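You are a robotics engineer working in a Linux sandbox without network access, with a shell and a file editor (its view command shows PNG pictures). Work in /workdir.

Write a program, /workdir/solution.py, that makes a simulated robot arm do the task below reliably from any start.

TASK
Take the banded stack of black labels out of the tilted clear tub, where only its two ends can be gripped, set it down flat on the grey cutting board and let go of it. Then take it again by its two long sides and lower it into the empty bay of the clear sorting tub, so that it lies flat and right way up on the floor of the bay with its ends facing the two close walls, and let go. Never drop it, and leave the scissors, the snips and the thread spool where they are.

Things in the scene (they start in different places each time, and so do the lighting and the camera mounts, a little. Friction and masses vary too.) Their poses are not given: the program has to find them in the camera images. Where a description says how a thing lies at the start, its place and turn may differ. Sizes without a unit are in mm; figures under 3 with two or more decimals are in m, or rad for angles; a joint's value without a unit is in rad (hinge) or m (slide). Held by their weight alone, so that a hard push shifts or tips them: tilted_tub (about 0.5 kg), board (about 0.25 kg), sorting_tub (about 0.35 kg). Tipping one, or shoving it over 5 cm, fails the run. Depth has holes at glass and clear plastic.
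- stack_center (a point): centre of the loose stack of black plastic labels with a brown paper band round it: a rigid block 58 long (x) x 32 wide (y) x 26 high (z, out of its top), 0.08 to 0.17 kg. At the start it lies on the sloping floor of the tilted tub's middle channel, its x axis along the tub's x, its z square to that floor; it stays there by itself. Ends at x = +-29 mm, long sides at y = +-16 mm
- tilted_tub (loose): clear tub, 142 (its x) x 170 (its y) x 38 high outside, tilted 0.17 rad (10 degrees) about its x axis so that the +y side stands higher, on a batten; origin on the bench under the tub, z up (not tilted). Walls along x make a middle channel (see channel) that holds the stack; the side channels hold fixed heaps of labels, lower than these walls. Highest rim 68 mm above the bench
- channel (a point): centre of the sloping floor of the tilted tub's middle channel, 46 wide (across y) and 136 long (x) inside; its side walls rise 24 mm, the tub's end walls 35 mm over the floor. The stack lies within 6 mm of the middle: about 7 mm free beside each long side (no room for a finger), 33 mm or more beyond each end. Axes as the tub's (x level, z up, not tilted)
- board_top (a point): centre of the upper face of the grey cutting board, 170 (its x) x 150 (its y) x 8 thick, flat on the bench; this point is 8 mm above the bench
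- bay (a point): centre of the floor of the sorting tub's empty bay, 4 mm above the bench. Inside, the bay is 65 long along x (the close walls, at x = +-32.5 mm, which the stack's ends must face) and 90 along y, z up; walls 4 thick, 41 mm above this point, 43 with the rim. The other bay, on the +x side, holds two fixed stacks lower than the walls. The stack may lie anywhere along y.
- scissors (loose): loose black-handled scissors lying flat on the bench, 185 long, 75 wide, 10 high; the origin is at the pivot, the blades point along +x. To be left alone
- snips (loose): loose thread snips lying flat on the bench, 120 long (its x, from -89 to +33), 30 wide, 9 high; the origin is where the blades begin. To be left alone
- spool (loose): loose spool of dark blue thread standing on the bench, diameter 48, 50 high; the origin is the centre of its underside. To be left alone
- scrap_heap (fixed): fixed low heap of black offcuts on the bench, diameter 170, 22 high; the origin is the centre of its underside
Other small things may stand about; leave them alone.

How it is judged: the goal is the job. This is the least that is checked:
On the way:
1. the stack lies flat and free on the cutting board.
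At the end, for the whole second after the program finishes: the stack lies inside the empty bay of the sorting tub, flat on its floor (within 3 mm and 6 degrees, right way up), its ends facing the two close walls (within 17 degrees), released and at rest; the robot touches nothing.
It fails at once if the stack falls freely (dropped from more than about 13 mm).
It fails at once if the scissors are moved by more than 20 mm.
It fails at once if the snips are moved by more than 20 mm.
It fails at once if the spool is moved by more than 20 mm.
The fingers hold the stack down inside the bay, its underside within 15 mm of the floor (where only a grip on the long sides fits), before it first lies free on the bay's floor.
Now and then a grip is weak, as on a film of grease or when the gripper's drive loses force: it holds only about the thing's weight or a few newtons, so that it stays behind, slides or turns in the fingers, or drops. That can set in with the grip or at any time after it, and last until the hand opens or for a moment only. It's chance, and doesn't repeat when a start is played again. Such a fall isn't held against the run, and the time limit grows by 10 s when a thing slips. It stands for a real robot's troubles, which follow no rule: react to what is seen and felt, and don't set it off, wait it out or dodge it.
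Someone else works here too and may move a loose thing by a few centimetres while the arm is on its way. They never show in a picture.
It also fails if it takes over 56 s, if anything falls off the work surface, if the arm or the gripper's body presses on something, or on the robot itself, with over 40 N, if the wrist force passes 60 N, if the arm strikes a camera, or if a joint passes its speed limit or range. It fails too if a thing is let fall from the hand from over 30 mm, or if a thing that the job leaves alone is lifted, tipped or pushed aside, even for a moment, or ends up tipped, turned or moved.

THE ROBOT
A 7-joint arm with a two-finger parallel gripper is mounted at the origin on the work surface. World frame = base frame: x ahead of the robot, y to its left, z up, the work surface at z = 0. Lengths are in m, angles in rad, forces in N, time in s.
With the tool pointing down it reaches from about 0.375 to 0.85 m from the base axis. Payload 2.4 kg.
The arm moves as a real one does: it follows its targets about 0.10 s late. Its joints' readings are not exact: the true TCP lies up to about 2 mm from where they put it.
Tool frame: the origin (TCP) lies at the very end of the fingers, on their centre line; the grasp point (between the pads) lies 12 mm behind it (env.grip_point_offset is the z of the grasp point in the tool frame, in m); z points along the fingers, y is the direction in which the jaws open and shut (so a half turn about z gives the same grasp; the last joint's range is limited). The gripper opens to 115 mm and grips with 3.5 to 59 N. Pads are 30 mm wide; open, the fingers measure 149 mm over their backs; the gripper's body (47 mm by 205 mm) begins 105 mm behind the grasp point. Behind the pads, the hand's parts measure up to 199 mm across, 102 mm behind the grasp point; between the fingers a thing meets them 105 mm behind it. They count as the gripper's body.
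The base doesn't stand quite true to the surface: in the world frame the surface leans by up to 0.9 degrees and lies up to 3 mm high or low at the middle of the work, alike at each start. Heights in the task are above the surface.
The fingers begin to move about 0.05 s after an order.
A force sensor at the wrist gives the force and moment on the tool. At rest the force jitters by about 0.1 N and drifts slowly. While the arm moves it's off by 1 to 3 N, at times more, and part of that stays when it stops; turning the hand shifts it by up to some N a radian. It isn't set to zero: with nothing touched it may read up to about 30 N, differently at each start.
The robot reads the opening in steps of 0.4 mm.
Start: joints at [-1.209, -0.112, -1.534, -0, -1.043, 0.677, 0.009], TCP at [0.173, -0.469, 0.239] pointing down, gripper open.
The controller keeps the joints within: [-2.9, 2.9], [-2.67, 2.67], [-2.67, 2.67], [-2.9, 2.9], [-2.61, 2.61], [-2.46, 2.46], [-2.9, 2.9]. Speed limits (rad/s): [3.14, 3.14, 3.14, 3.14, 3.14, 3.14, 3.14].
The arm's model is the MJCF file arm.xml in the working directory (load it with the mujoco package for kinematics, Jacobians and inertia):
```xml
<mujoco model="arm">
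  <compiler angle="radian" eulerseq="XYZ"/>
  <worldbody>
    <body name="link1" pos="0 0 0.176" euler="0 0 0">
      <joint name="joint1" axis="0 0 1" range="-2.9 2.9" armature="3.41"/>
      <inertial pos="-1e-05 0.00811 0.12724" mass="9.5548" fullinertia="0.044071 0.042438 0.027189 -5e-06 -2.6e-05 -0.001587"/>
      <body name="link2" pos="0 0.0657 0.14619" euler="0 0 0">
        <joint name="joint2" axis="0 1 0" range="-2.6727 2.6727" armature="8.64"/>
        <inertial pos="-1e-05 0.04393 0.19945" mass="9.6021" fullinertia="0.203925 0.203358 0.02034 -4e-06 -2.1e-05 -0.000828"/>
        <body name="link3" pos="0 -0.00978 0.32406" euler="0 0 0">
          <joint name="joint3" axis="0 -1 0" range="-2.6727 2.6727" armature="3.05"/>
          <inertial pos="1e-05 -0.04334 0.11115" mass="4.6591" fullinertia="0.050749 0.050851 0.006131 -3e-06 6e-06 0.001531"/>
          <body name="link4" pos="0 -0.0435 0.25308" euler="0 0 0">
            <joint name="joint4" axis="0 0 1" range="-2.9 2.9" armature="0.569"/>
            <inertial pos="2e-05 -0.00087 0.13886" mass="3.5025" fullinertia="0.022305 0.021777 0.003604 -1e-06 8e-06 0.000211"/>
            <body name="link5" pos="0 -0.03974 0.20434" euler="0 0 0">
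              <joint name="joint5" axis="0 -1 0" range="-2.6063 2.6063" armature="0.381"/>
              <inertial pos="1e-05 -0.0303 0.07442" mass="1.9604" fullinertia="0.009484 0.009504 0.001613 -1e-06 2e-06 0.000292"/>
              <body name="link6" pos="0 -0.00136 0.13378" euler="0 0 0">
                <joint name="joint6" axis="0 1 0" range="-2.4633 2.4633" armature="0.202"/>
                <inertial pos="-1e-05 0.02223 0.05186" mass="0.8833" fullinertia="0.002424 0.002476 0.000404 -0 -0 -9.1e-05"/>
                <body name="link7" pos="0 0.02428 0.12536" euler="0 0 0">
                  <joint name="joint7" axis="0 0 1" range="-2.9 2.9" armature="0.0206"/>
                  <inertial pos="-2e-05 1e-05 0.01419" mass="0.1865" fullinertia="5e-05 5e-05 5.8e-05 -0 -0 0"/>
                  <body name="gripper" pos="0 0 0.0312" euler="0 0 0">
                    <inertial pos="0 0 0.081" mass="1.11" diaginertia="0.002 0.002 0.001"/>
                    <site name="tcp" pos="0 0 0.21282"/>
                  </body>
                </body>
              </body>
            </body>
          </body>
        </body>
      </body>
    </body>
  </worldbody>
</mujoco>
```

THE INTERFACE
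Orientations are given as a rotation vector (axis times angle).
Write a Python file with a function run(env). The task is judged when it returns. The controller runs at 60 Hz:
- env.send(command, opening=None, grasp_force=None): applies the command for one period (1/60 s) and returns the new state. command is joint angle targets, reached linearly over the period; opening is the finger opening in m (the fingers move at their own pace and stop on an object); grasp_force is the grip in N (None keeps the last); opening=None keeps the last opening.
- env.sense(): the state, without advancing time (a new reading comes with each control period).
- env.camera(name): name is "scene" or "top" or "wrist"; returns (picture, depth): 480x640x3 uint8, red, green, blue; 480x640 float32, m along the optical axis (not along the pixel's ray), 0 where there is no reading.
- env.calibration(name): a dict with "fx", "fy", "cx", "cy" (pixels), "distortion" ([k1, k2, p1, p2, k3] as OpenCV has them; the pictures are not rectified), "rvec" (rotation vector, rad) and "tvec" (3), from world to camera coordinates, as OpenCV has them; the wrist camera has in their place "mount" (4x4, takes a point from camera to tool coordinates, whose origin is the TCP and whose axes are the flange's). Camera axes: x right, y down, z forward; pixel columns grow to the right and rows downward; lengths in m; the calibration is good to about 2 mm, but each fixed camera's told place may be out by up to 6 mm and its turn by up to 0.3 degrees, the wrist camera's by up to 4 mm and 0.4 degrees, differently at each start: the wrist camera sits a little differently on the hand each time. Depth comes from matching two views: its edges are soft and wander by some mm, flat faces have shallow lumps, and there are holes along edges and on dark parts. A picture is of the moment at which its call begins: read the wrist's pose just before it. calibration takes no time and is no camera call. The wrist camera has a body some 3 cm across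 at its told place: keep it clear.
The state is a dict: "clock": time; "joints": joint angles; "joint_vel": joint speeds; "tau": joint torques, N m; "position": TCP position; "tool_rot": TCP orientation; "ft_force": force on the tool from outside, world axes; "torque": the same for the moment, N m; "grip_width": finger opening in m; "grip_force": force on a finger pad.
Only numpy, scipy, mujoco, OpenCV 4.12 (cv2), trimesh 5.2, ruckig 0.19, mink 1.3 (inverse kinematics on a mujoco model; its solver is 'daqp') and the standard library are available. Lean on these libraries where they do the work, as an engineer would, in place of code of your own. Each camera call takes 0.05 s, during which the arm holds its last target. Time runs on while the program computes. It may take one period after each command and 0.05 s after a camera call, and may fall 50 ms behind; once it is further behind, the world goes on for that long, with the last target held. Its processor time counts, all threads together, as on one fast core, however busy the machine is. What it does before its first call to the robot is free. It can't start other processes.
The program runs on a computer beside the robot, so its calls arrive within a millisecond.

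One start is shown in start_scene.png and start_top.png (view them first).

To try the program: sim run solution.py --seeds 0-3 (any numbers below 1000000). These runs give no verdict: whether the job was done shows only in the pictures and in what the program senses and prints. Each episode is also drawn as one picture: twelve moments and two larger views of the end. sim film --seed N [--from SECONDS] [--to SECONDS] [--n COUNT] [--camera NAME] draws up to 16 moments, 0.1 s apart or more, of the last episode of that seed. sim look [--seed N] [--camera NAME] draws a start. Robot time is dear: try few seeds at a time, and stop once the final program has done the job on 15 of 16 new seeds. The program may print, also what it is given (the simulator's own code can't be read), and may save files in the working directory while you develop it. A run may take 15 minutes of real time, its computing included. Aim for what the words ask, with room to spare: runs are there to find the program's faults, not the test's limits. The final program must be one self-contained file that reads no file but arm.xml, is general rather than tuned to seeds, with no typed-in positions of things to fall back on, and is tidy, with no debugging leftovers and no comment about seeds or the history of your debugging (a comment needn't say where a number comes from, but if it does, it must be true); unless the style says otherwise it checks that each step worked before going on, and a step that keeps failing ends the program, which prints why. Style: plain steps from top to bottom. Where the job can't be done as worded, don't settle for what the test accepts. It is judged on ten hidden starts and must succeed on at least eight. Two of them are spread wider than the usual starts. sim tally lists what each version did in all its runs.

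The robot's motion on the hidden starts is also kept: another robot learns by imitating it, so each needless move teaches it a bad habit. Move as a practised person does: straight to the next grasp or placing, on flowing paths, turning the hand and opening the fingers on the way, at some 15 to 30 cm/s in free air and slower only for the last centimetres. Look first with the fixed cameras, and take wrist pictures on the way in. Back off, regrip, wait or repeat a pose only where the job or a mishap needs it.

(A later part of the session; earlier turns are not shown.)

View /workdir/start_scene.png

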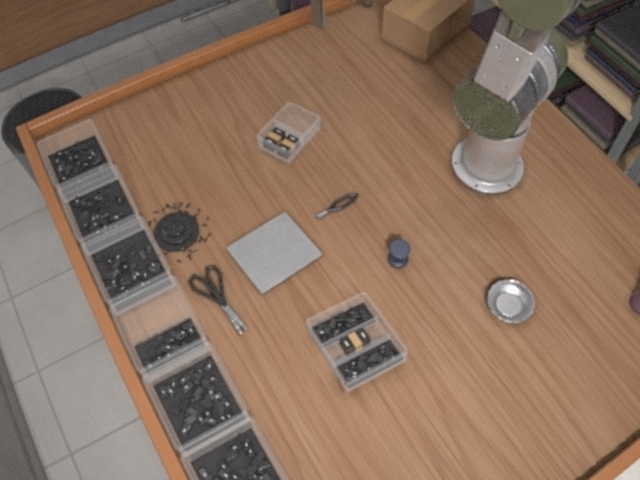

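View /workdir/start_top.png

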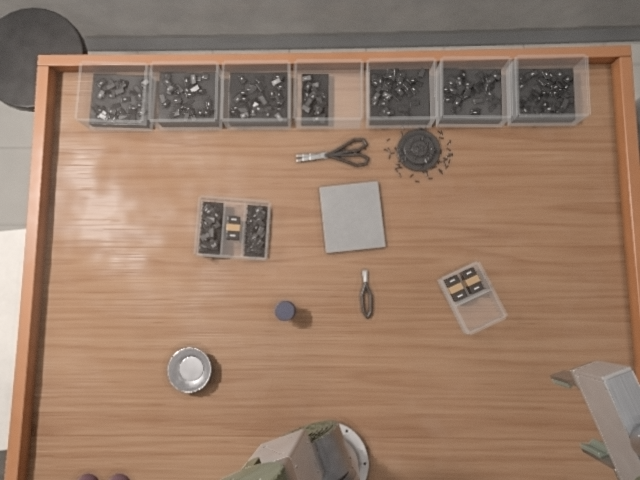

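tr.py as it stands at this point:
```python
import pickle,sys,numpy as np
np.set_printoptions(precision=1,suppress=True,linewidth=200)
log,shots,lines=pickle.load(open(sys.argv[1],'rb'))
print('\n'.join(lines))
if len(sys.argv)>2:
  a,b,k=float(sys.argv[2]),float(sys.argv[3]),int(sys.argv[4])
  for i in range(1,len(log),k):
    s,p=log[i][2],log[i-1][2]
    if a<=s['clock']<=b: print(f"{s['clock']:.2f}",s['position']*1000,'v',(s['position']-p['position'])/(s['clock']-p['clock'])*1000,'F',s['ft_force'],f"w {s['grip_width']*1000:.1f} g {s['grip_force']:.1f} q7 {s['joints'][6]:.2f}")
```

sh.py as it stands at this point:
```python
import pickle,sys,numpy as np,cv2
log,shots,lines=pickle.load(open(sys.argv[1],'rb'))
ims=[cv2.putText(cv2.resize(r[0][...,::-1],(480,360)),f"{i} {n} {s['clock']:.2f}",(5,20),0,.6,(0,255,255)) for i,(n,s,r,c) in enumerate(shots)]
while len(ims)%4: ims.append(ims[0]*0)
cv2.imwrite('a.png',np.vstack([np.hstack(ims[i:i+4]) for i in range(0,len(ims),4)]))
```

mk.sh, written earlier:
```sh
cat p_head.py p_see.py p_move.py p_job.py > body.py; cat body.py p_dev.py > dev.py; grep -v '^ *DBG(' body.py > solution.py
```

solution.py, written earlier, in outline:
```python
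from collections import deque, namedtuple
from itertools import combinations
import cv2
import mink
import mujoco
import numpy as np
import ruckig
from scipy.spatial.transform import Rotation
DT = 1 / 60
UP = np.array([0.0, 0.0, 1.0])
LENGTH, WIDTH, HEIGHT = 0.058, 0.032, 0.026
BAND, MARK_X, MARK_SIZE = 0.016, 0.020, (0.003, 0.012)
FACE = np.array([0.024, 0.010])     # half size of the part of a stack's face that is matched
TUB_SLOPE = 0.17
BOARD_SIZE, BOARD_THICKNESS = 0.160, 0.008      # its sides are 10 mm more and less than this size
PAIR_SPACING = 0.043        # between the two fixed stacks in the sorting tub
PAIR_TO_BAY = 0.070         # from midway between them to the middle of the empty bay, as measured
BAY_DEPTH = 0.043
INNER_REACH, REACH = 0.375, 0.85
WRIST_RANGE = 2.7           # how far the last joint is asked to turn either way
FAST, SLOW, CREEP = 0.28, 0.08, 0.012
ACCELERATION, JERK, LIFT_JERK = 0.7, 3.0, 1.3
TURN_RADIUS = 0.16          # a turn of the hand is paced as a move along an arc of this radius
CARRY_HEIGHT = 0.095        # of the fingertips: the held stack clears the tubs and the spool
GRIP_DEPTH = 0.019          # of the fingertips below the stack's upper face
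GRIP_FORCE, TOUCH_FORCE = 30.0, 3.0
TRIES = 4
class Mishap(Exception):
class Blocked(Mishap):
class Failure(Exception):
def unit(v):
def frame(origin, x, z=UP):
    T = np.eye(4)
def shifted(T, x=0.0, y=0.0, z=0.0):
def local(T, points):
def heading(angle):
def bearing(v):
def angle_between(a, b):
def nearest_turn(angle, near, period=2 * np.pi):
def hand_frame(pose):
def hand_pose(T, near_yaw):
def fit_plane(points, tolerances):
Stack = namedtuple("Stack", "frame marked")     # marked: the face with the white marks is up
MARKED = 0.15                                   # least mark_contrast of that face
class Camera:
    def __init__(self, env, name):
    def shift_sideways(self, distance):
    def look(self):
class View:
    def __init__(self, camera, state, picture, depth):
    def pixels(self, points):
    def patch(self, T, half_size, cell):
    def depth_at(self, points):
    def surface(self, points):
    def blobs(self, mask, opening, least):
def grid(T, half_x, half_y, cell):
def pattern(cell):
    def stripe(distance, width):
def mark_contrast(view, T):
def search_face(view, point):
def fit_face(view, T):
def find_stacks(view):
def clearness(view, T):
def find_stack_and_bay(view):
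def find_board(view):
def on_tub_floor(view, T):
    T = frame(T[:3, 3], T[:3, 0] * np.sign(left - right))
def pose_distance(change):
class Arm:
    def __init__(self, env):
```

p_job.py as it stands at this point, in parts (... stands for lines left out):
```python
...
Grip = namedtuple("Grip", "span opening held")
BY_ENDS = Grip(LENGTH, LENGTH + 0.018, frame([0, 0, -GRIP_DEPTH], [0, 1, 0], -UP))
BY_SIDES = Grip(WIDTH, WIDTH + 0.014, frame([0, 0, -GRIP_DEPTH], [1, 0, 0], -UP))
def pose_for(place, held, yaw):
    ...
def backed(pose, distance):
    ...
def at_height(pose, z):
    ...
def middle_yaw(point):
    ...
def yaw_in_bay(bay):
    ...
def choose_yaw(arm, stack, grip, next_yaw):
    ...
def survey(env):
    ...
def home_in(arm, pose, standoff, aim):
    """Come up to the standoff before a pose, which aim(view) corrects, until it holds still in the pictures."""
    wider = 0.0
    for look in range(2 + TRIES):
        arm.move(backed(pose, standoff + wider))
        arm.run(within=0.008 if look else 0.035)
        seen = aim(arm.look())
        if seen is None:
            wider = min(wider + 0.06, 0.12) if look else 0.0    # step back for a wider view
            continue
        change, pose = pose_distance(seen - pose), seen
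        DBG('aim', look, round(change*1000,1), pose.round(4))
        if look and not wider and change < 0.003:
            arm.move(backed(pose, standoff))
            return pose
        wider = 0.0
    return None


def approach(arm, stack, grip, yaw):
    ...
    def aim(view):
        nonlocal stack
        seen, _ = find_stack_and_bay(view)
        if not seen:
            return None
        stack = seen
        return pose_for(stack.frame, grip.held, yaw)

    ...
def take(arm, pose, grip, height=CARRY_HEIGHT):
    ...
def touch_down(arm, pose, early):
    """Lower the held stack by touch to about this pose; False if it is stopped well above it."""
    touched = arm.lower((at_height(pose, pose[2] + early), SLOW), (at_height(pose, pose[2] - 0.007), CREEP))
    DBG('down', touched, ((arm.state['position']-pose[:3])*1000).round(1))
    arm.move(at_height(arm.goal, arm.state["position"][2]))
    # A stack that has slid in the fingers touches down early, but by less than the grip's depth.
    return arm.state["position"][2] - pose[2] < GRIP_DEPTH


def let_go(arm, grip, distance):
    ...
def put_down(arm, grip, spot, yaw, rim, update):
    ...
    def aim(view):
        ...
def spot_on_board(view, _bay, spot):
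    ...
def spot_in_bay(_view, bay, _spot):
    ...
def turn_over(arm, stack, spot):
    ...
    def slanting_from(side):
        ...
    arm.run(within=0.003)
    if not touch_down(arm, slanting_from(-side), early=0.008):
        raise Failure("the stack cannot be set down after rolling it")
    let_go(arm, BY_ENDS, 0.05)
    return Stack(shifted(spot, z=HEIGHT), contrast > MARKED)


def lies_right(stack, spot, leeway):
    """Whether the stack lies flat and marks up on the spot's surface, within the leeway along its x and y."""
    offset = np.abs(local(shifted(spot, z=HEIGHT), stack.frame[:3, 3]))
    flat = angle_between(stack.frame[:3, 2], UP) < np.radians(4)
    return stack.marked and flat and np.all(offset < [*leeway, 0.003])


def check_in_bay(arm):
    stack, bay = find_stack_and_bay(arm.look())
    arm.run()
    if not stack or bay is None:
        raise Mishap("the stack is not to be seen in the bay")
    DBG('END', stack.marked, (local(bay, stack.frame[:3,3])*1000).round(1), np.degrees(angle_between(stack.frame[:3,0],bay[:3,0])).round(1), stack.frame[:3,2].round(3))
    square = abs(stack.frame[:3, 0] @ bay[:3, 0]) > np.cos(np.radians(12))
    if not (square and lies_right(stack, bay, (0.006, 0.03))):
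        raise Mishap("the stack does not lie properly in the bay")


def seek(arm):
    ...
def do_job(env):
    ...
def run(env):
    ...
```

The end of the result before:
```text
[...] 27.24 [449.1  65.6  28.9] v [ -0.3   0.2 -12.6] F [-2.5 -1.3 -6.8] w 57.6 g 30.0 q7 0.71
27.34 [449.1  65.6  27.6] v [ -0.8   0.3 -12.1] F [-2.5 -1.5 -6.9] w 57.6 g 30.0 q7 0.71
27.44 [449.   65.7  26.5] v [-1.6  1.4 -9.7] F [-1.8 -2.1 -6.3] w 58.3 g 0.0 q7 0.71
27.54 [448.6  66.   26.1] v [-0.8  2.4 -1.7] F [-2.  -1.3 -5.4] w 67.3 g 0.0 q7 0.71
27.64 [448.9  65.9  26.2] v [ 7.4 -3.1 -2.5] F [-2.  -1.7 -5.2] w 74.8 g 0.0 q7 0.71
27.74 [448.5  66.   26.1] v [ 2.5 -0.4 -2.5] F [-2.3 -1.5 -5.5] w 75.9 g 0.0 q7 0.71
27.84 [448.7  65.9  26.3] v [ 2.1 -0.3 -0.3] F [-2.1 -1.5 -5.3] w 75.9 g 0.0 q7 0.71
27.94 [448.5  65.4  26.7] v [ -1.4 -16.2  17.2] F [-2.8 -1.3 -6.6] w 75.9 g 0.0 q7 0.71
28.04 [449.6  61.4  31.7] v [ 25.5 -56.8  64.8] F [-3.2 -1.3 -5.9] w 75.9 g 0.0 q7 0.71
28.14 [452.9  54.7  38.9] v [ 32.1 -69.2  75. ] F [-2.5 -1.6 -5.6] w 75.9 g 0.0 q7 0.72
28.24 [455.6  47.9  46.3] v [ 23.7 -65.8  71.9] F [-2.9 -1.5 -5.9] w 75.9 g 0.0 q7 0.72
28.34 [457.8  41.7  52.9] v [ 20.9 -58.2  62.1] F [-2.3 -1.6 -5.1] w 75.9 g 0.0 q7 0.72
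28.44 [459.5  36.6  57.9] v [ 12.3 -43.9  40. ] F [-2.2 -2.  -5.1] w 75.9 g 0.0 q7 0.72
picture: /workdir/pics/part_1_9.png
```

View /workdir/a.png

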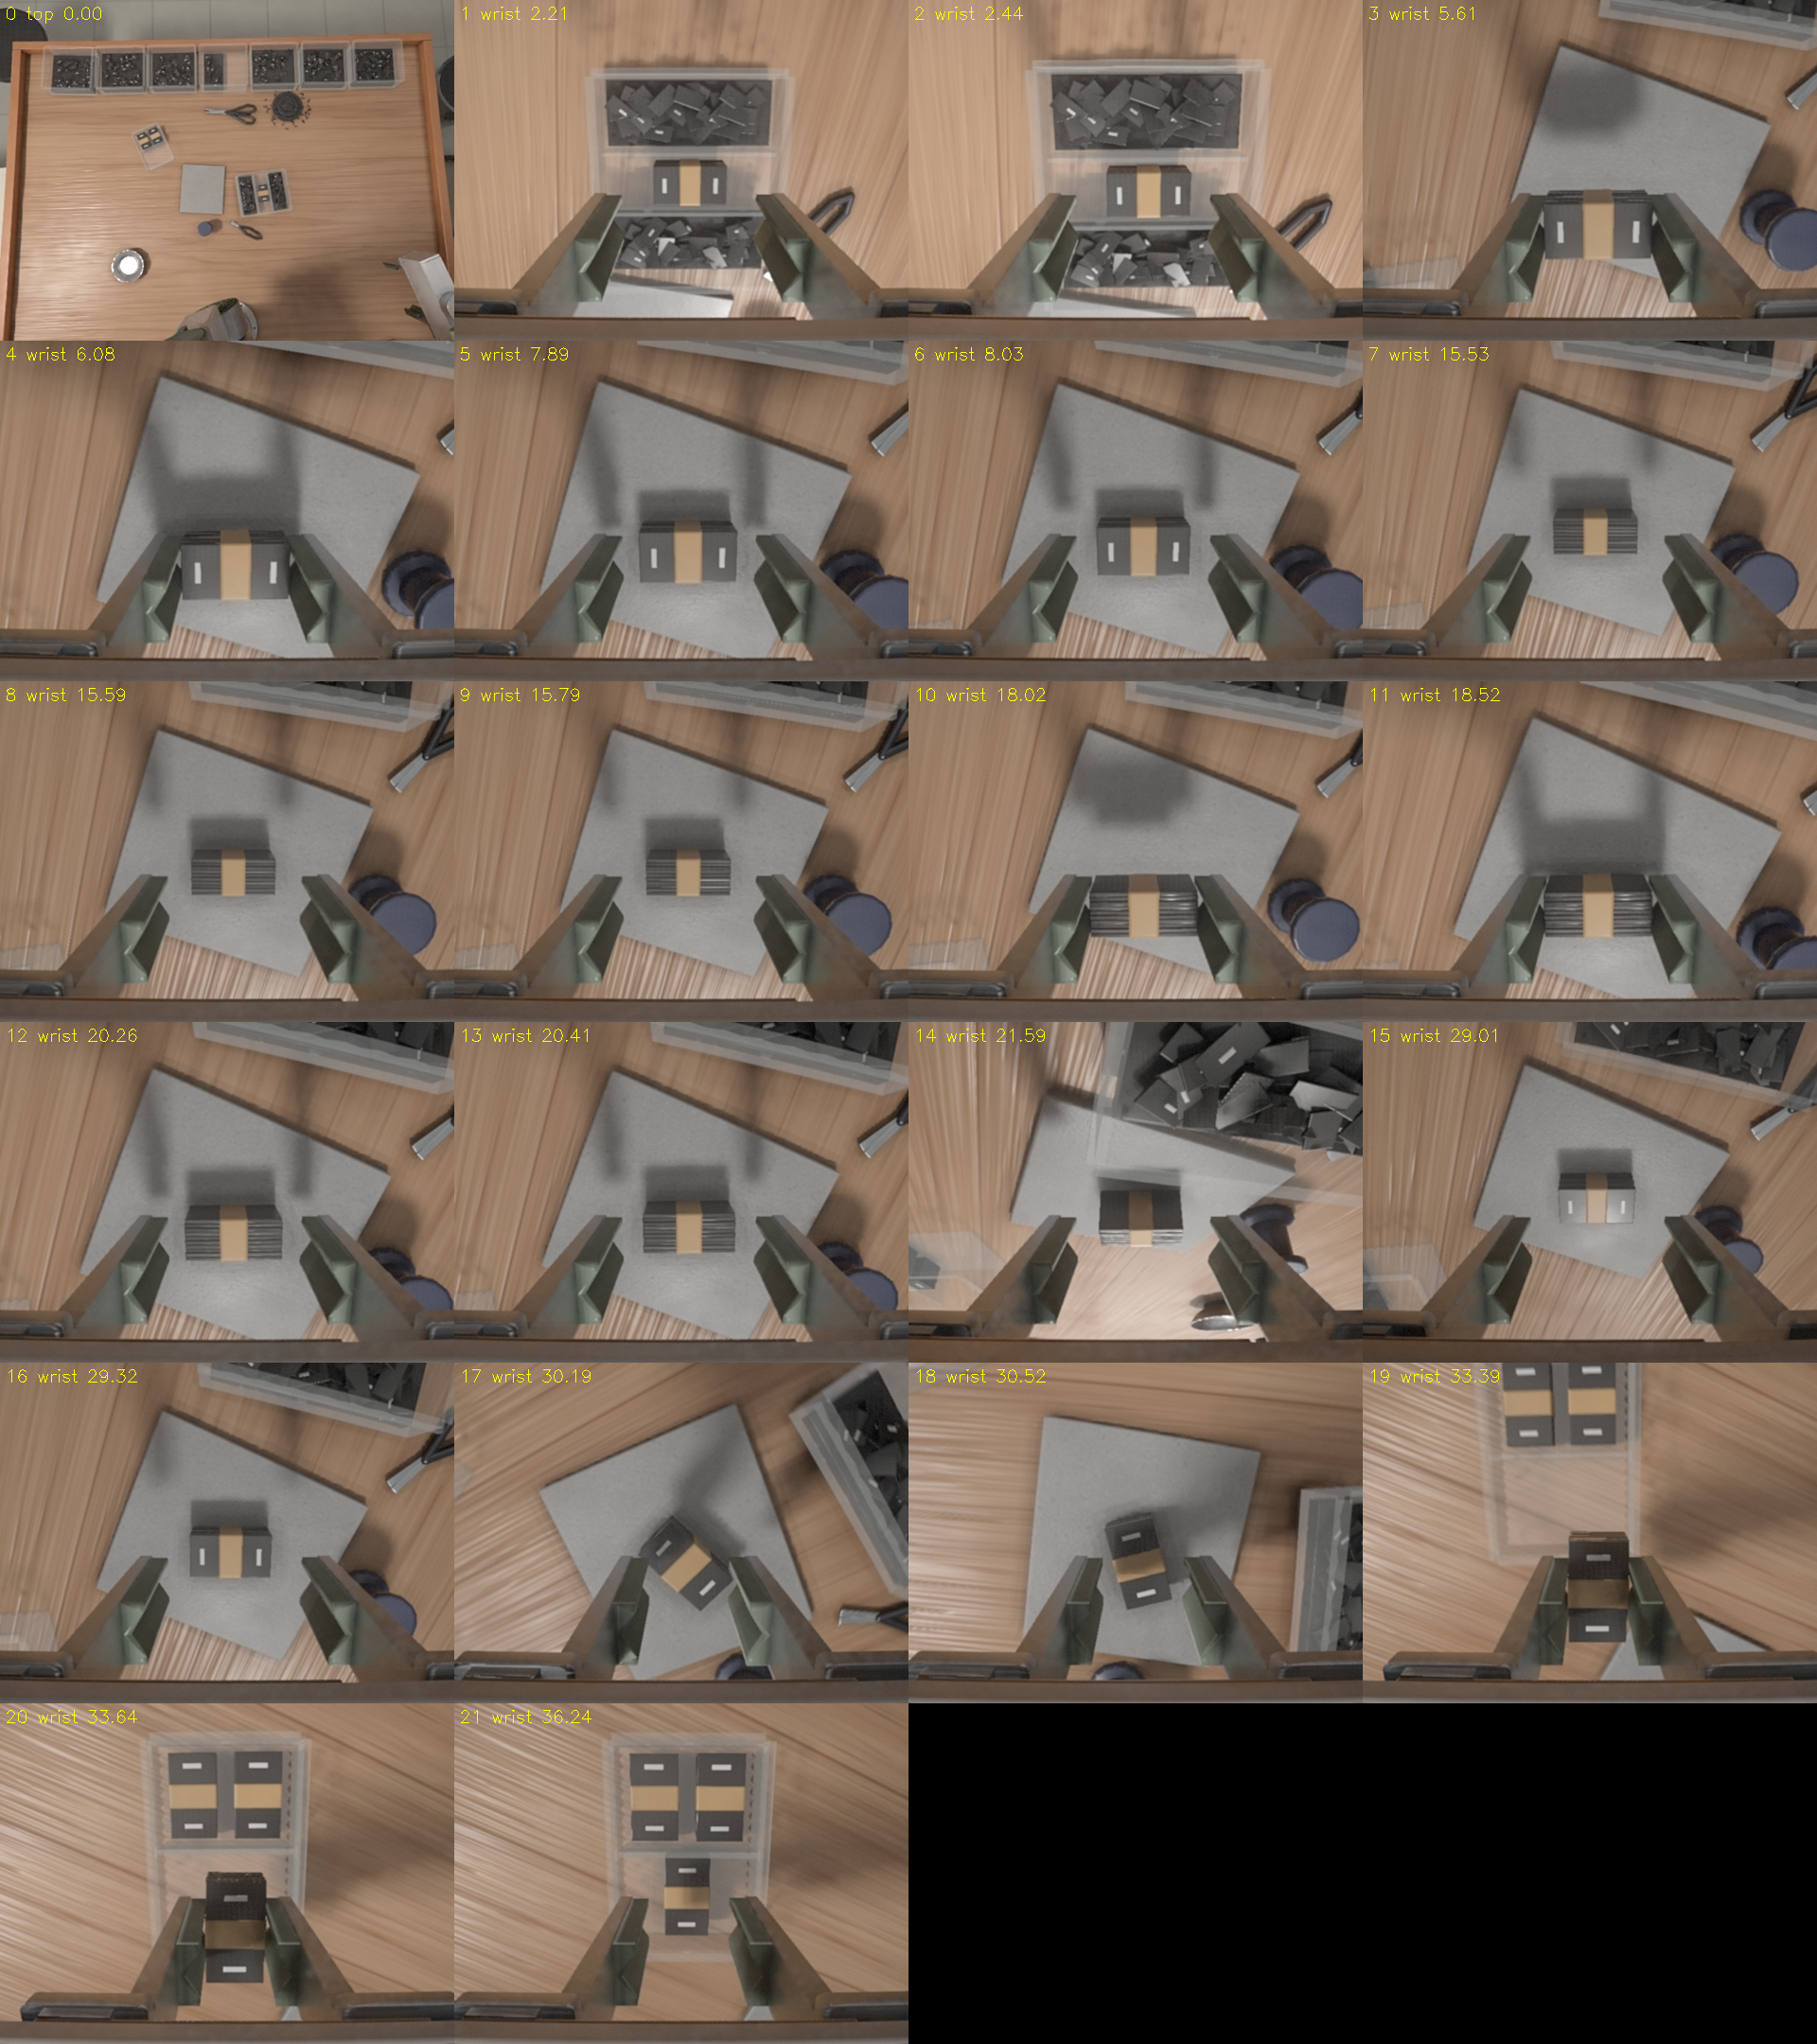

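```bash
cd /workdir; python - <<'E'
j=open('p_job.py').read()
j=j.replace('''        if look and not wider and change < 0.003:
            arm.move(backed(pose, standoff))
''','''        if look and change < 0.003:
            arm.move(backed(pose, standoff))
            arm.run(within=0.008)
''')
j=j.replace("        stack = seen\n","        stack = Stack(seen.frame, seen.marked or stack.marked)      # glare can hide the marks\n")
j=j.replace("pose[2] - 0.007), CREEP","pose[2] - 0.010), CREEP")
j=j.replace('''def lies_right(stack, spot, leeway):
    """Whether the stack lies flat and marks up on''','''def lies_flat(stack, spot, leeway):
    """Whether the stack lies flat on''').replace("    return stack.marked and flat and np.all","    return flat and np.all").replace("lies_right","lies_flat")
j=j.replace("been_on_board or lies_flat(stack, spot, (0.06, 0.06))","been_on_board or lies_flat(stack, spot, (0.06, 0.06))")
open('p_job.py','w').write(j)
E
sh mk.sh
cat > kin.py <<'E'
import numpy as np, itertools, mujoco
import solution as S
from scipy.spatial.transform import Rotation as R
m=mujoco.MjModel.from_xml_path('arm.xml'); d=mujoco.MjData(m)
S.Camera=lambda *a:None
class E:
    def __init__(s): s.q=[np.array([-1.209,-0.112,-1.534,0,-1.043,0.677,0.009])]; s.r=[]
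    def sense(s):
        d.qpos[:]=s.q[-1]; mujoco.mj_kinematics(m,d); s.r.append(d.site_xpos[0].copy())
        return dict(joints=s.q[-1],ft_force=np.zeros(3),grip_width=.1,position=d.site_xpos[0].copy())
    def send(s,q,*a): s.q.append(q.copy()); return s.sense()
rng=np.random.default_rng(0); W=[]
for k in range(80):
    e=E(); a=S.Arm(e); sg=rng.choice([-1,1])
    def pt(sg):
        r=rng.uniform(.4,.8); t=sg*rng.uniform(.2,.9); return np.array([r*np.cos(t),r*np.sin(t),.045])
    T=S.frame(pt(sg),S.heading(rng.uniform(-1.5,1.5))); T=S.frame(T[:3,3],T[:3,0],S.UP*np.cos(.17)-T[:3,1]*np.sin(.17))
    st=S.Stack(T,True); bay=S.frame(pt(-sg)*[1,1,0],S.heading(rng.uniform(-1,1))); board=np.array([rng.uniform(.39,.65),rng.uniform(-.15,.15),.034])
    y=S.choose_yaw(a,st,S.BY_ENDS,S.yaw_in_bay(bay)); p=S.pose_for(T,S.BY_ENDS.held,y); err=[]
    def go(p,h):
        a.travel(S.backed(p,h),.06); a.move(p); a.run(); err.append(np.linalg.norm(a.state['position']-p[:3])); a.move(S.backed(p,.07)); a.run(.025)
    go(p,.11); t=S.yaw_in_bay(bay)-y; y+=(t-np.copysign(np.pi/2,t))/2
    sp=S.frame(board,S.heading(y+np.pi/2)); go(S.pose_for(sp,S.BY_ENDS.held,y),.08)
    y=S.choose_yaw(a,S.Stack(sp,True),S.BY_SIDES,S.yaw_in_bay(bay)); go(S.pose_for(sp,S.BY_SIDES.held,y),.045)
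    go(S.pose_for(S.shifted(bay,z=.03),S.BY_SIDES.held,S.yaw_in_bay(bay)),.08)
    q=np.array(e.q); r=np.array(e.r); W.append([max(err)*1000,np.abs(np.diff(q,axis=0)).max()*60,np.abs(q[:,6]).max(),np.abs(q[:,3]).max(),np.hypot(r[:,0],r[:,1]).min(),np.linalg.norm(np.diff(r,axis=0),axis=1).max()*60,len(q)/60])
W=np.array(W); print('err mm, qdot, q7, q4, rmin, v, T'); print(W.max(0).round(3)); print(W.min(0).round(3)); print(np.sort(W[:,2])[-5:])
E
python kin.py
cat > p_off.py <<'E'

_sv=survey
def survey(env):
    s,b,bay=_sv(env); T=s.frame.copy(); T[:3,3]+=shifted(T,x=SX,y=SY)[:3,3]-T[:3,3]; T[2,3]=s.frame[2,3]
    return Stack(T,True), b+[.03,-.03,0], shifted(bay,x=BX,y=.015)
_w=Arm.grip_is_weak; _c=[0]
def _weak(self):
    _c[0]+=1
    return 28<_c[0]<31 or _w(self)
Arm.grip_is_weak=_weak
E
(cat dev.py p_off.py; echo 'SX=.03;SY=.028;BX=-.042') > t1.py; (cat dev.py p_off.py; echo 'SX=-.03;SY=-.028;BX=.042') > t2.py; sim run t1.py --seeds 10; sim run t2.py --seeds 11
```

```text
err mm, qdot, q7, q4, rmin, v, T
[ 0.054  1.741  2.554  0.177  0.5    0.28  15.483]
[ 0.013  1.741  0.828  0.023  0.358  0.261 10.433]
[2.16897552 2.19448266 2.3945909  2.46272516 2.55448499]
seed 10: ran (21.09 s, 0.06 s of it while the program computed)
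  peaks (forces smoothed over 0.04 s; joint_speed as a share of its limit): {'wrist_N': 7.48, 'joint_speed': 0.69}
  printed:
    5.74 closed 0.05797 29.796777069568634
    the grip is weak: putting the stack back to grip it afresh
    7.41 closed 0.05797 29.945043325424194
    11.26 touch [ 0.3  0.1 10.6  2.   2.8  9.2  6.   9.8]
    11.26 down True [0.5 0.1 0.1]
    14.32 closed 0.03179 29.96161937713623
    18.32 touch [0.4 0.3 8.1 4.1 2.4 8.8 7.5 7.3]
    18.32 down True [ 0.5 -0.6 -0.1]
    19.79 END True [ 0.1  0.4 25.7] 0.8 [-0.003 -0.002  1.   ]
    done: the stack lies in the bay
    d/r441614634.pkl
seed 10 drawn, picture: /workdir/pics/film_23_10.png
1 run
seed 11: ran (23.05 s, 0.1 s of it while the program computed)
  peaks (forces smoothed over 0.04 s; joint_speed as a share of its limit): {'wrist_N': 31.92, 'joint_speed': 0.69}
  printed:
    7.15 closed 0.05797 29.998883306980133
    the grip is weak: putting the stack back to grip it afresh
    8.82 closed 0.05797 29.97295707464218
    13.12 touch [0.1 0.2 5.2 3.6 2.3 8.9 6.1 9.5]
    13.12 down True [ 0.3 -0.2  0. ]
    16.20 closed 0.03179 29.976693391799927
    20.28 touch [ 0.6  0.9 10.5  3.4  1.8  3.5 10.3  5.9]
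    20.28 down True [ 0.7 -0.5 -0.3]
    21.75 END True [-0.4 -3.2 25.7] 179.2 [-0.008  0.005  1.   ]
    done: the stack lies in the bay
    d/r743003700.pkl
seed 11 drawn, picture: /workdir/pics/film_24_11.png
1 run
```

```bash
cd /workdir; python tr.py d/r743003700.pkl 3 9.4 4 | grep -v "fit"; python tr.py d/r441614634.pkl | grep aim; python sh.py d/r743003700.pkl
```

View /workdir/a.png

```text
0.00 top board [ 0.4239 -0.0531] [0.172 0.151] 0.009865429
3.65 aim 0 69.7 [ 0.3735  0.3291  0.0317  1.1818 -0.9621  0.313 ]
4.73 aim 1 61.1 [0.3835 0.3443 0.0263 1.2801 0.17   0.0749]
5.78 aim 2 14.5 [ 0.396   0.3461  0.0237  1.2832  0.1578 -0.0546]
6.03 aim 3 0.8 [ 0.3964  0.3466  0.0243  1.2854  0.1623 -0.0566]
7.15 closed 0.05797 29.998883306980133
8.82 closed 0.05797 29.97295707464218
11.62 held [ -2.9  -1.5 -18.8] [ 0.007  0.005 -1.   ] [-0.004 -1.    -0.005]
11.62 wrist board [ 0.4292 -0.0475] [0.172 0.152] 0.009613505
11.62 aim 0 44.0 [ 0.4316 -0.0451  0.0168  1.2479  0.005  -0.0067]
12.18 held [ -2.9  -1.5 -18.8] [ 0.006  0.006 -1.   ] [-0.003 -1.    -0.006]
12.18 wrist board [ 0.4288 -0.0468] [0.173 0.152] 0.0094581945
12.18 aim 1 0.2 [ 0.4316 -0.0452  0.0167  1.2486  0.0035 -0.0071]
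13.12 touch [0.1 0.2 5.2 3.6 2.3 8.9 6.1 9.5]
13.12 down True [ 0.3 -0.2  0. ]
14.78 aim 0 0.9 [ 0.4293 -0.0482  0.0165  2.8303 -0.0056  0.0015]
15.12 aim 1 0.8 [ 0.4286 -0.0481  0.0165  2.827  -0.0058 -0.0025]
16.20 closed 0.03179 29.976693391799927
18.25 held [ -0.2   2.2 -18.9] [ 0.003  0.002 -1.   ] [ 1.    -0.001  0.003]
18.25 aim 0 40.4 [ 0.5459 -0.2907  0.0141  2.7766  0.0027  0.0018]
18.80 held [ -0.2   2.9 -18.9] [ 0.002 -0.001 -1.   ] [ 1.    -0.009  0.002]
18.80 aim 1 2.8 [ 0.5437 -0.2892  0.0138  2.7655 -0.0003  0.0019]
20.28 touch [ 0.6  0.9 10.5  3.4  1.8  3.5 10.3  5.9]
20.28 down True [ 0.7 -0.5 -0.3]
21.75 END True [-0.4 -3.2 25.7] 179.2 [-0.008  0.005  1.   ]
3.00 [352.5 156.  153. ] v [-24.8 279.5 -22.2] F [-4.3  2.6 -2.7] w 75.9 g 0.0 q7 2.01
3.07 [349.7 174.6 150.7] v [-49.9 276.8 -40.4] F [-4.6  2.  -2.3] w 75.9 g 0.0 q7 2.07
3.13 [346.  193.  147.5] v [-57.9 276.  -54. ] F [-4.9  2.  -2.6] w 75.9 g 0.0 q7 2.13
3.20 [341.6 211.2 143.5] v [-70.1 271.2 -58. ] F [-5.4  1.5 -3.7] w 75.9 g 0.0 q7 2.19
3.27 [338.2 228.9 140.6] v [-38.3 264.6 -34.4] F [-4.6  2.2 -3.8] w 75.9 g 0.0 q7 2.25
3.33 [336.3 246.4 138.7] v [-27.8 260.2 -29.6] F [-4.1  2.4 -3.6] w 75.9 g 0.0 q7 2.30
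3.40 [334.3 262.7 136.3] v [-29.7 233.2 -41.6] F [-5.   3.1 -3.4] w 75.9 g 0.0 q7 2.35
3.47 [332.6 277.  132.7] v [-21.7 200.  -62.9] F [-4.7  2.6 -1.5] w 75.9 g 0.0 q7 2.39
3.53 [331.5 288.7 127.2] v [-13.1 162.2 -94.9] F [-4.8  1.9 -1.8] w 75.9 g 0.0 q7 2.42
3.60 [331.1 298.  120.4] v [  5.1 130.8 -96.6] F [-5.9  2.1 -3.3] w 75.9 g 0.0 q7 2.44
3.72 [335.3 310.3 106.2] v [  38.    91.4 -140.7] F [-3.8  4.3 -2.6] w 75.9 g 0.0 q7 2.46
3.78 [333.2 310.5  95.1] v [ -27.5  -13.1 -151.2] F [-6.2  0.7 -3.9] w 75.9 g 0.0 q7 2.47
3.85 [334.5 312.7  85.9] v [  27.5   35.9 -137.1] F [-4.1  3.  -3.7] w 75.9 g 0.0 q7 2.47
3.92 [335.1 313.5  77.4] v [  10.6   10.9 -123.5] F [-4.6  2.4 -2.9] w 75.9 g 0.0 q7 2.48
3.98 [334.7 313.6  69.4] v [ -19.7   -7.8 -105.1] F [-5.2  2.2 -4.5] w 75.9 g 0.0 q7 2.51
4.05 [335.  314.   65.7] v [ 27.4  24.6 -27.8] F [-6.3  1.3 -3.9] w 75.9 g 0.0 q7 2.54
4.12 [338.6 317.2  65.3] v [61.1 53.1  0.9] F [-5.8  1.5 -3.2] w 75.9 g 0.0 q7 2.58
4.18 [342.6 320.9  65.4] v [60.2 59.4 -1. ] F [-6.   2.5 -3.3] w 75.9 g 0.0 q7 2.63
4.25 [347.  325.4  64.9] v [ 68.1  70.9 -12.8] F [-5.3  3.8 -2.7] w 75.9 g 0.0 q7 2.68
4.32 [351.7 330.4  63.5] v [ 71.9  76.6 -25.7] F [-4.3  3.5 -3.1] w 75.9 g 0.0 q7 2.73
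4.38 [356.4 335.5  61.3] v [ 70.5  76.  -37.3] F [-3.7  5.2 -1.8] w 75.9 g 0.0 q7 2.77
4.45 [359.4 338.7  59.6] v [0.7 0.6 4.6] F [-6.5  5.1  7.3] w 75.9 g 4.7 q7 2.80
4.52 [360.3 339.6  60.7] v [28.3 25.8 15.4] F [-8.8  4.3 13.3] w 75.9 g 8.2 q7 2.82
4.58 [362.5 341.5  61.8] v [34.7 29.6 18.2] F [-9.7  4.6 20. ] w 75.9 g 11.6 q7 2.83
4.65 [372.9 351.6  53.4] v [135.2 100.7 -89.8] F [-0.4 17.1 11.6] w 75.9 g 9.9 q7 2.86
4.72 [374.  351.2  53.9] v [24.6 17.5  7.9] F [-6.   8.  12.6] w 75.9 g 8.4 q7 2.86
4.88 [373.  350.3  54.4] v [-5.4 -1.3  4.2] F [-7.  -0.2 16.4] w 75.9 g 11.8 q7 2.85
4.95 [378.7 356.   54.8] v [104.8  79.3   2.4] F [-2.3  6.9 12.6] w 75.9 g 7.8 q7 2.85
5.02 [379.8 357.1  54.8] v [-12.8 -15.8  -6. ] F [-1.4  9.5 20.3] w 75.9 g 10.5 q7 2.85
5.08 [378.8 355.7  54.4] v [  0.9 -10.5  -2.6] F [-5.   9.8 18.4] w 75.9 g 10.8 q7 2.85
5.15 [378.7 355.4  53.9] v [-2.2  0.9 -6.5] F [-3.2  7.7 21.4] w 75.9 g 12.8 q7 2.86
5.22 [378.6 355.2  53.8] v [ 4.9 -5.6 -1.2] F [-4.3  6.8 18.6] w 75.9 g 11.8 q7 2.86
5.28 [379.6 354.6  53.7] v [19.  -9.2 -1.4] F [-4.8  6.4 16.8] w 75.9 g 10.3 q7 2.85
5.35 [381.2 354.3  53.6] v [28.8 -1.  -2. ] F [-4.5  6.4 12.9] w 75.9 g 8.1 q7 2.84
5.42 [383.7 355.   53.4] v [40.4 16.9 -2.3] F [-4.4  6.2  6. ] w 75.9 g 4.3 q7 2.82
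5.48 [386.1 356.1  53.7] v [31.7  5.3 12. ] F [-3.3  7.5 -2.2] w 75.9 g 0.4 q7 2.79
5.55 [387.1 354.1  56.2] v [  6.8 -46.2  50.3] F [-3.4  6.8 -2.2] w 75.9 g 0.0 q7 2.76
5.62 [387.7 350.7  59.8] v [  9.3 -49.4  51.2] F [-4.1  5.3 -1.8] w 75.9 g 0.0 q7 2.71
5.68 [388.1 347.5  62.8] v [  2.6 -50.7  41.5] F [-4.1  3.6 -2.5] w 75.9 g 0.0 q7 2.65
5.75 [387.9 344.   65.1] v [ -3.6 -52.   30. ] F [-4.8  2.5 -1.9] w 75.9 g 0.0 q7 2.59
5.87 [387.  337.6  67. ] v [ -32.3 -158.2   18.9] F [-4.2 -0.1 -2.8] w 75.9 g 0.0 q7 2.49
5.93 [387.7 337.9  67.4] v [23.5 48.1 -8.3] F [-1.9  6.  -3.2] w 75.9 g 0.0 q7 2.44
6.00 [387.4 335.3  66.9] v [ 18.8 -47.3 -12.8] F [-4.   0.6 -3.3] w 75.9 g 0.0 q7 2.41
6.12 [388.2 336.2  65.9] v [-37.1  31.1   8.8] F [-5.3  3.1 -3.3] w 75.9 g 0.0 q7 2.40
6.18 [391.  336.3  65.7] v [ 67.2  -2.1 -14. ] F [-1.6  2.5 -3.6] w 75.9 g 0.0 q7 2.41
6.25 [390.5 336.6  64.9] v [ -7.6  21.3 -13.2] F [-5.3  2.2 -3.3] w 75.9 g 0.0 q7 2.43
6.32 [391.1 337.6  63.3] v [ 19.6  13.6 -32.9] F [-5.3  1.9 -3.1] w 75.9 g 0.0 q7 2.44
6.38 [392.2 339.1  60.2] v [ 14.3  26.1 -55.5] F [-5.5  2.  -3.1] w 75.9 g 0.0 q7 2.45
6.45 [393.  340.4  55.8] v [ 12.9  15.2 -65.1] F [-5.4  2.5 -3.9] w 75.9 g 0.0 q7 2.45
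6.52 [394.1 341.5  52.5] v [ 31.   30.2 -46. ] F [-5.9  2.  -3.1] w 75.9 g 0.0 q7 2.46
6.58 [396.3 343.4  48.3] v [ 22.1  16.8 -73.8] F [-4.7  2.8 -2.7] w 75.9 g 0.0 q7 2.46
6.65 [396.3 343.7  42.6] v [ -7.    2.  -90.6] F [-5.   2.6 -3.2] w 75.9 g 0.0 q7 2.46
6.72 [396.1 344.   36.6] v [ -0.3   5.7 -87.2] F [-4.8  2.4 -4. ] w 75.9 g 0.0 q7 2.46
6.78 [396.3 344.6  31.3] v [  3.3   9.4 -76.5] F [-4.9  2.5 -3.7] w 75.9 g 0.0 q7 2.46
6.85 [396.3 345.   26.9] v [ -2.4   3.9 -58. ] F [-5.1  2.6 -3.8] w 75.9 g 0.0 q7 2.46
6.92 [396.  345.1  24.2] v [ -2.4   1.4 -27.5] F [-4.8  2.2 -3.6] w 74.4 g 0.0 q7 2.46
6.98 [396.2 345.4  23.6] v [7.2 6.8 0.9] F [-4.9  2.3 -3.6] w 68.4 g 0.0 q7 2.46
7.05 [396.9 346.   24.1] v [9.1 7.3 6.8] F [-5.2  2.6 -2.9] w 60.6 g 0.0 q7 2.46
7.12 [397.2 346.1  24.2] v [ 0.4 -0.1  0.3] F [-5.   2.3 -2. ] w 58.0 g 30.0 q7 2.46
7.18 [397.2 346.1  24.2] v [-0.1 -0.  -0.1] F [-5.3  2.2 -1.7] w 58.0 g 30.0 q7 2.46
7.25 [397.2 346.1  24.2] v [-0.1 -0.1 -0.3] F [-5.1  2.2 -1.8] w 58.0 g 30.0 q7 2.46
7.32 [397.2 346.1  24.2] v [-0.6 -0.3 -0.4] F [-5.1  2.1 -1.8] w 58.0 g 30.0 q7 2.46
7.38 [397.2 346.1  24.2] v [0.1 0.  0.1] F [-4.9  1.7 -1.8] w 58.0 g 30.0 q7 2.46
7.45 [397.1 346.1  24.2] v [-6.1  1.2  0.9] F [-4.5  2.6 -4.6] w 58.0 g 30.0 q7 2.46
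7.52 [395.8 346.1  25.4] v [-23.7  -6.1  34.1] F [-5.   3.9 -6.1] w 58.0 g 30.0 q7 2.46
7.58 [394.1 344.9  29.1] v [-29.4 -20.8  63.2] F [-4.6  3.4 -5.9] w 58.0 g 30.0 q7 2.46
7.65 [391.9 343.8  34.4] v [-30.1 -12.7  93.8] F [-5.   3.2 -5.8] w 58.0 g 30.0 q7 2.46
7.72 [391.2 343.4  42. ] v [  5.    2.1 120.3] F [-6.2  2.3 -4.7] w 58.0 g 30.0 q7 2.46
7.78 [393.4 344.4  49.2] v [39.6 18.5 92.8] F [-4.6  2.2 -3.4] w 58.0 g 30.0 q7 2.46
7.85 [395.1 345.   52.5] v [13.5  2.4 22.7] F [-4.5  2.8 -3.6] w 58.0 g 30.0 q7 2.46
7.92 [394.4 344.1  51.7] v [-20.2 -21.6 -24. ] F [-5.2  2.4 -5.5] w 58.0 g 30.0 q7 2.46
7.98 [393.9 343.3  51.2] v [9.8 5.3 6. ] F [-6.1  1.6 -5.2] w 58.0 g 30.0 q7 2.46
8.05 [395.4 344.5  51. ] v [ 14.7   9.5 -24.1] F [-5.1  2.5 -3.1] w 58.0 g 30.0 q7 2.46
8.12 [396.  344.7  46.5] v [ 12.1   3.7 -84.7] F [-5.2  2.  -4.1] w 58.0 g 30.0 q7 2.46
8.18 [396.7 344.8  40.2] v [  5.4   0.7 -99.7] F [-4.9  2.3 -4.7] w 58.0 g 30.0 q7 2.46
8.25 [396.7 344.6  33.5] v [ -2.8  -7.9 -97.9] F [-5.2  2.3 -5.2] w 58.0 g 30.0 q7 2.46
8.32 [396.4 344.   27.9] v [ -4.2  -5.4 -72.7] F [-5.1  1.9 -5.4] w 58.0 g 30.0 q7 2.46
8.38 [396.5 344.   24.7] v [  6.2   3.2 -30. ] F [-5.8  2.  -3.9] w 59.5 g 0.0 q7 2.46
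8.45 [397.5 344.7  24.4] v [15.7 16.   4.2] F [-5.3  2.2 -3.5] w 65.4 g 0.0 q7 2.46
8.52 [398.  345.6  24.8] v [1.1 8.4 4.2] F [-5.   2.2 -3.4] w 72.6 g 0.0 q7 2.46
8.58 [397.6 345.8  24.6] v [-10.2  -1.1  -6. ] F [-5.2  2.3 -3.5] w 74.8 g 0.0 q7 2.46
8.65 [397.2 345.9  24.5] v [0.9 7.3 2.8] F [-5.3  2.2 -3.5] w 69.9 g 0.0 q7 2.46
8.72 [397.4 346.3  24.8] v [-1.   3.3  1.7] F [-5.2  2.5 -3.3] w 62.5 g 0.0 q7 2.46
8.78 [397.2 346.4  24.7] v [0.4 1.2 0.9] F [-5.1  2.2 -3. ] w 58.0 g 30.0 q7 2.46
8.85 [397.2 346.4  24.7] v [0.  0.2 0.1] F [-5.2  1.3 -0.8] w 58.0 g 30.0 q7 2.46
8.92 [397.2 346.4  24.7] v [-0.2 -0.  -0.1] F [-4.9  0.9 -0.1] w 58.0 g 30.0 q7 2.46
8.98 [397.2 346.4  24.7] v [ 0.2 -0.2 -0.1] F [-4.8  1.   0. ] w 58.0 g 30.0 q7 2.46
9.05 [397.2 346.4  24.7] v [0.  0.2 0. ] F [-4.9  1.  -0. ] w 58.0 g 30.0 q7 2.46
9.12 [397.2 346.4  24.7] v [-0.8  0.8  1. ] F [-4.7  1.5 -2.9] w 58.0 g 30.0 q7 2.46
9.18 [396.2 346.4  25.5] v [-20.1  -6.7  27.8] F [-4.3  3.5 -5.9] w 58.0 g 30.0 q7 2.46
9.25 [394.6 345.2  29.2] v [-26.5 -21.2  63.8] F [-4.5  2.7 -5.4] w 58.0 g 30.0 q7 2.46
9.32 [392.  343.9  34.1] v [-42.1 -19.5  83.2] F [-5.1  3.6 -6. ] w 58.0 g 30.0 q7 2.46
9.38 [390.5 342.9  41.4] v [ -9.1 -12.1 124.3] F [-5.4  2.4 -6. ] w 58.0 g 30.0 q7 2.46
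4.04 aim 0 46.0 [ 0.5317  0.3302  0.0239  4.1765  0.1793 -0.1019]
4.62 aim 1 1.8 [ 0.5318  0.3294  0.0238  4.1812  0.1491 -0.0905]
9.74 aim 0 45.8 [ 0.4418  0.0742  0.0149  4.5946  0.0015 -0.0003]
10.32 aim 1 0.4 [ 0.4418  0.0741  0.015   4.5966 -0.0061 -0.0011]
12.91 aim 0 2.2 [ 0.441   0.0725  0.0147  3.0333  0.0059 -0.0029]
13.24 aim 1 1.1 [ 0.4405  0.0716  0.0147  3.031   0.0058 -0.0046]
16.29 aim 0 44.0 [ 0.4261 -0.1715  0.0109  3.5002 -0.0013  0.0024]
16.86 aim 1 0.6 [ 0.4259 -0.1718  0.0111  3.4933  0.0002  0.0006]
```

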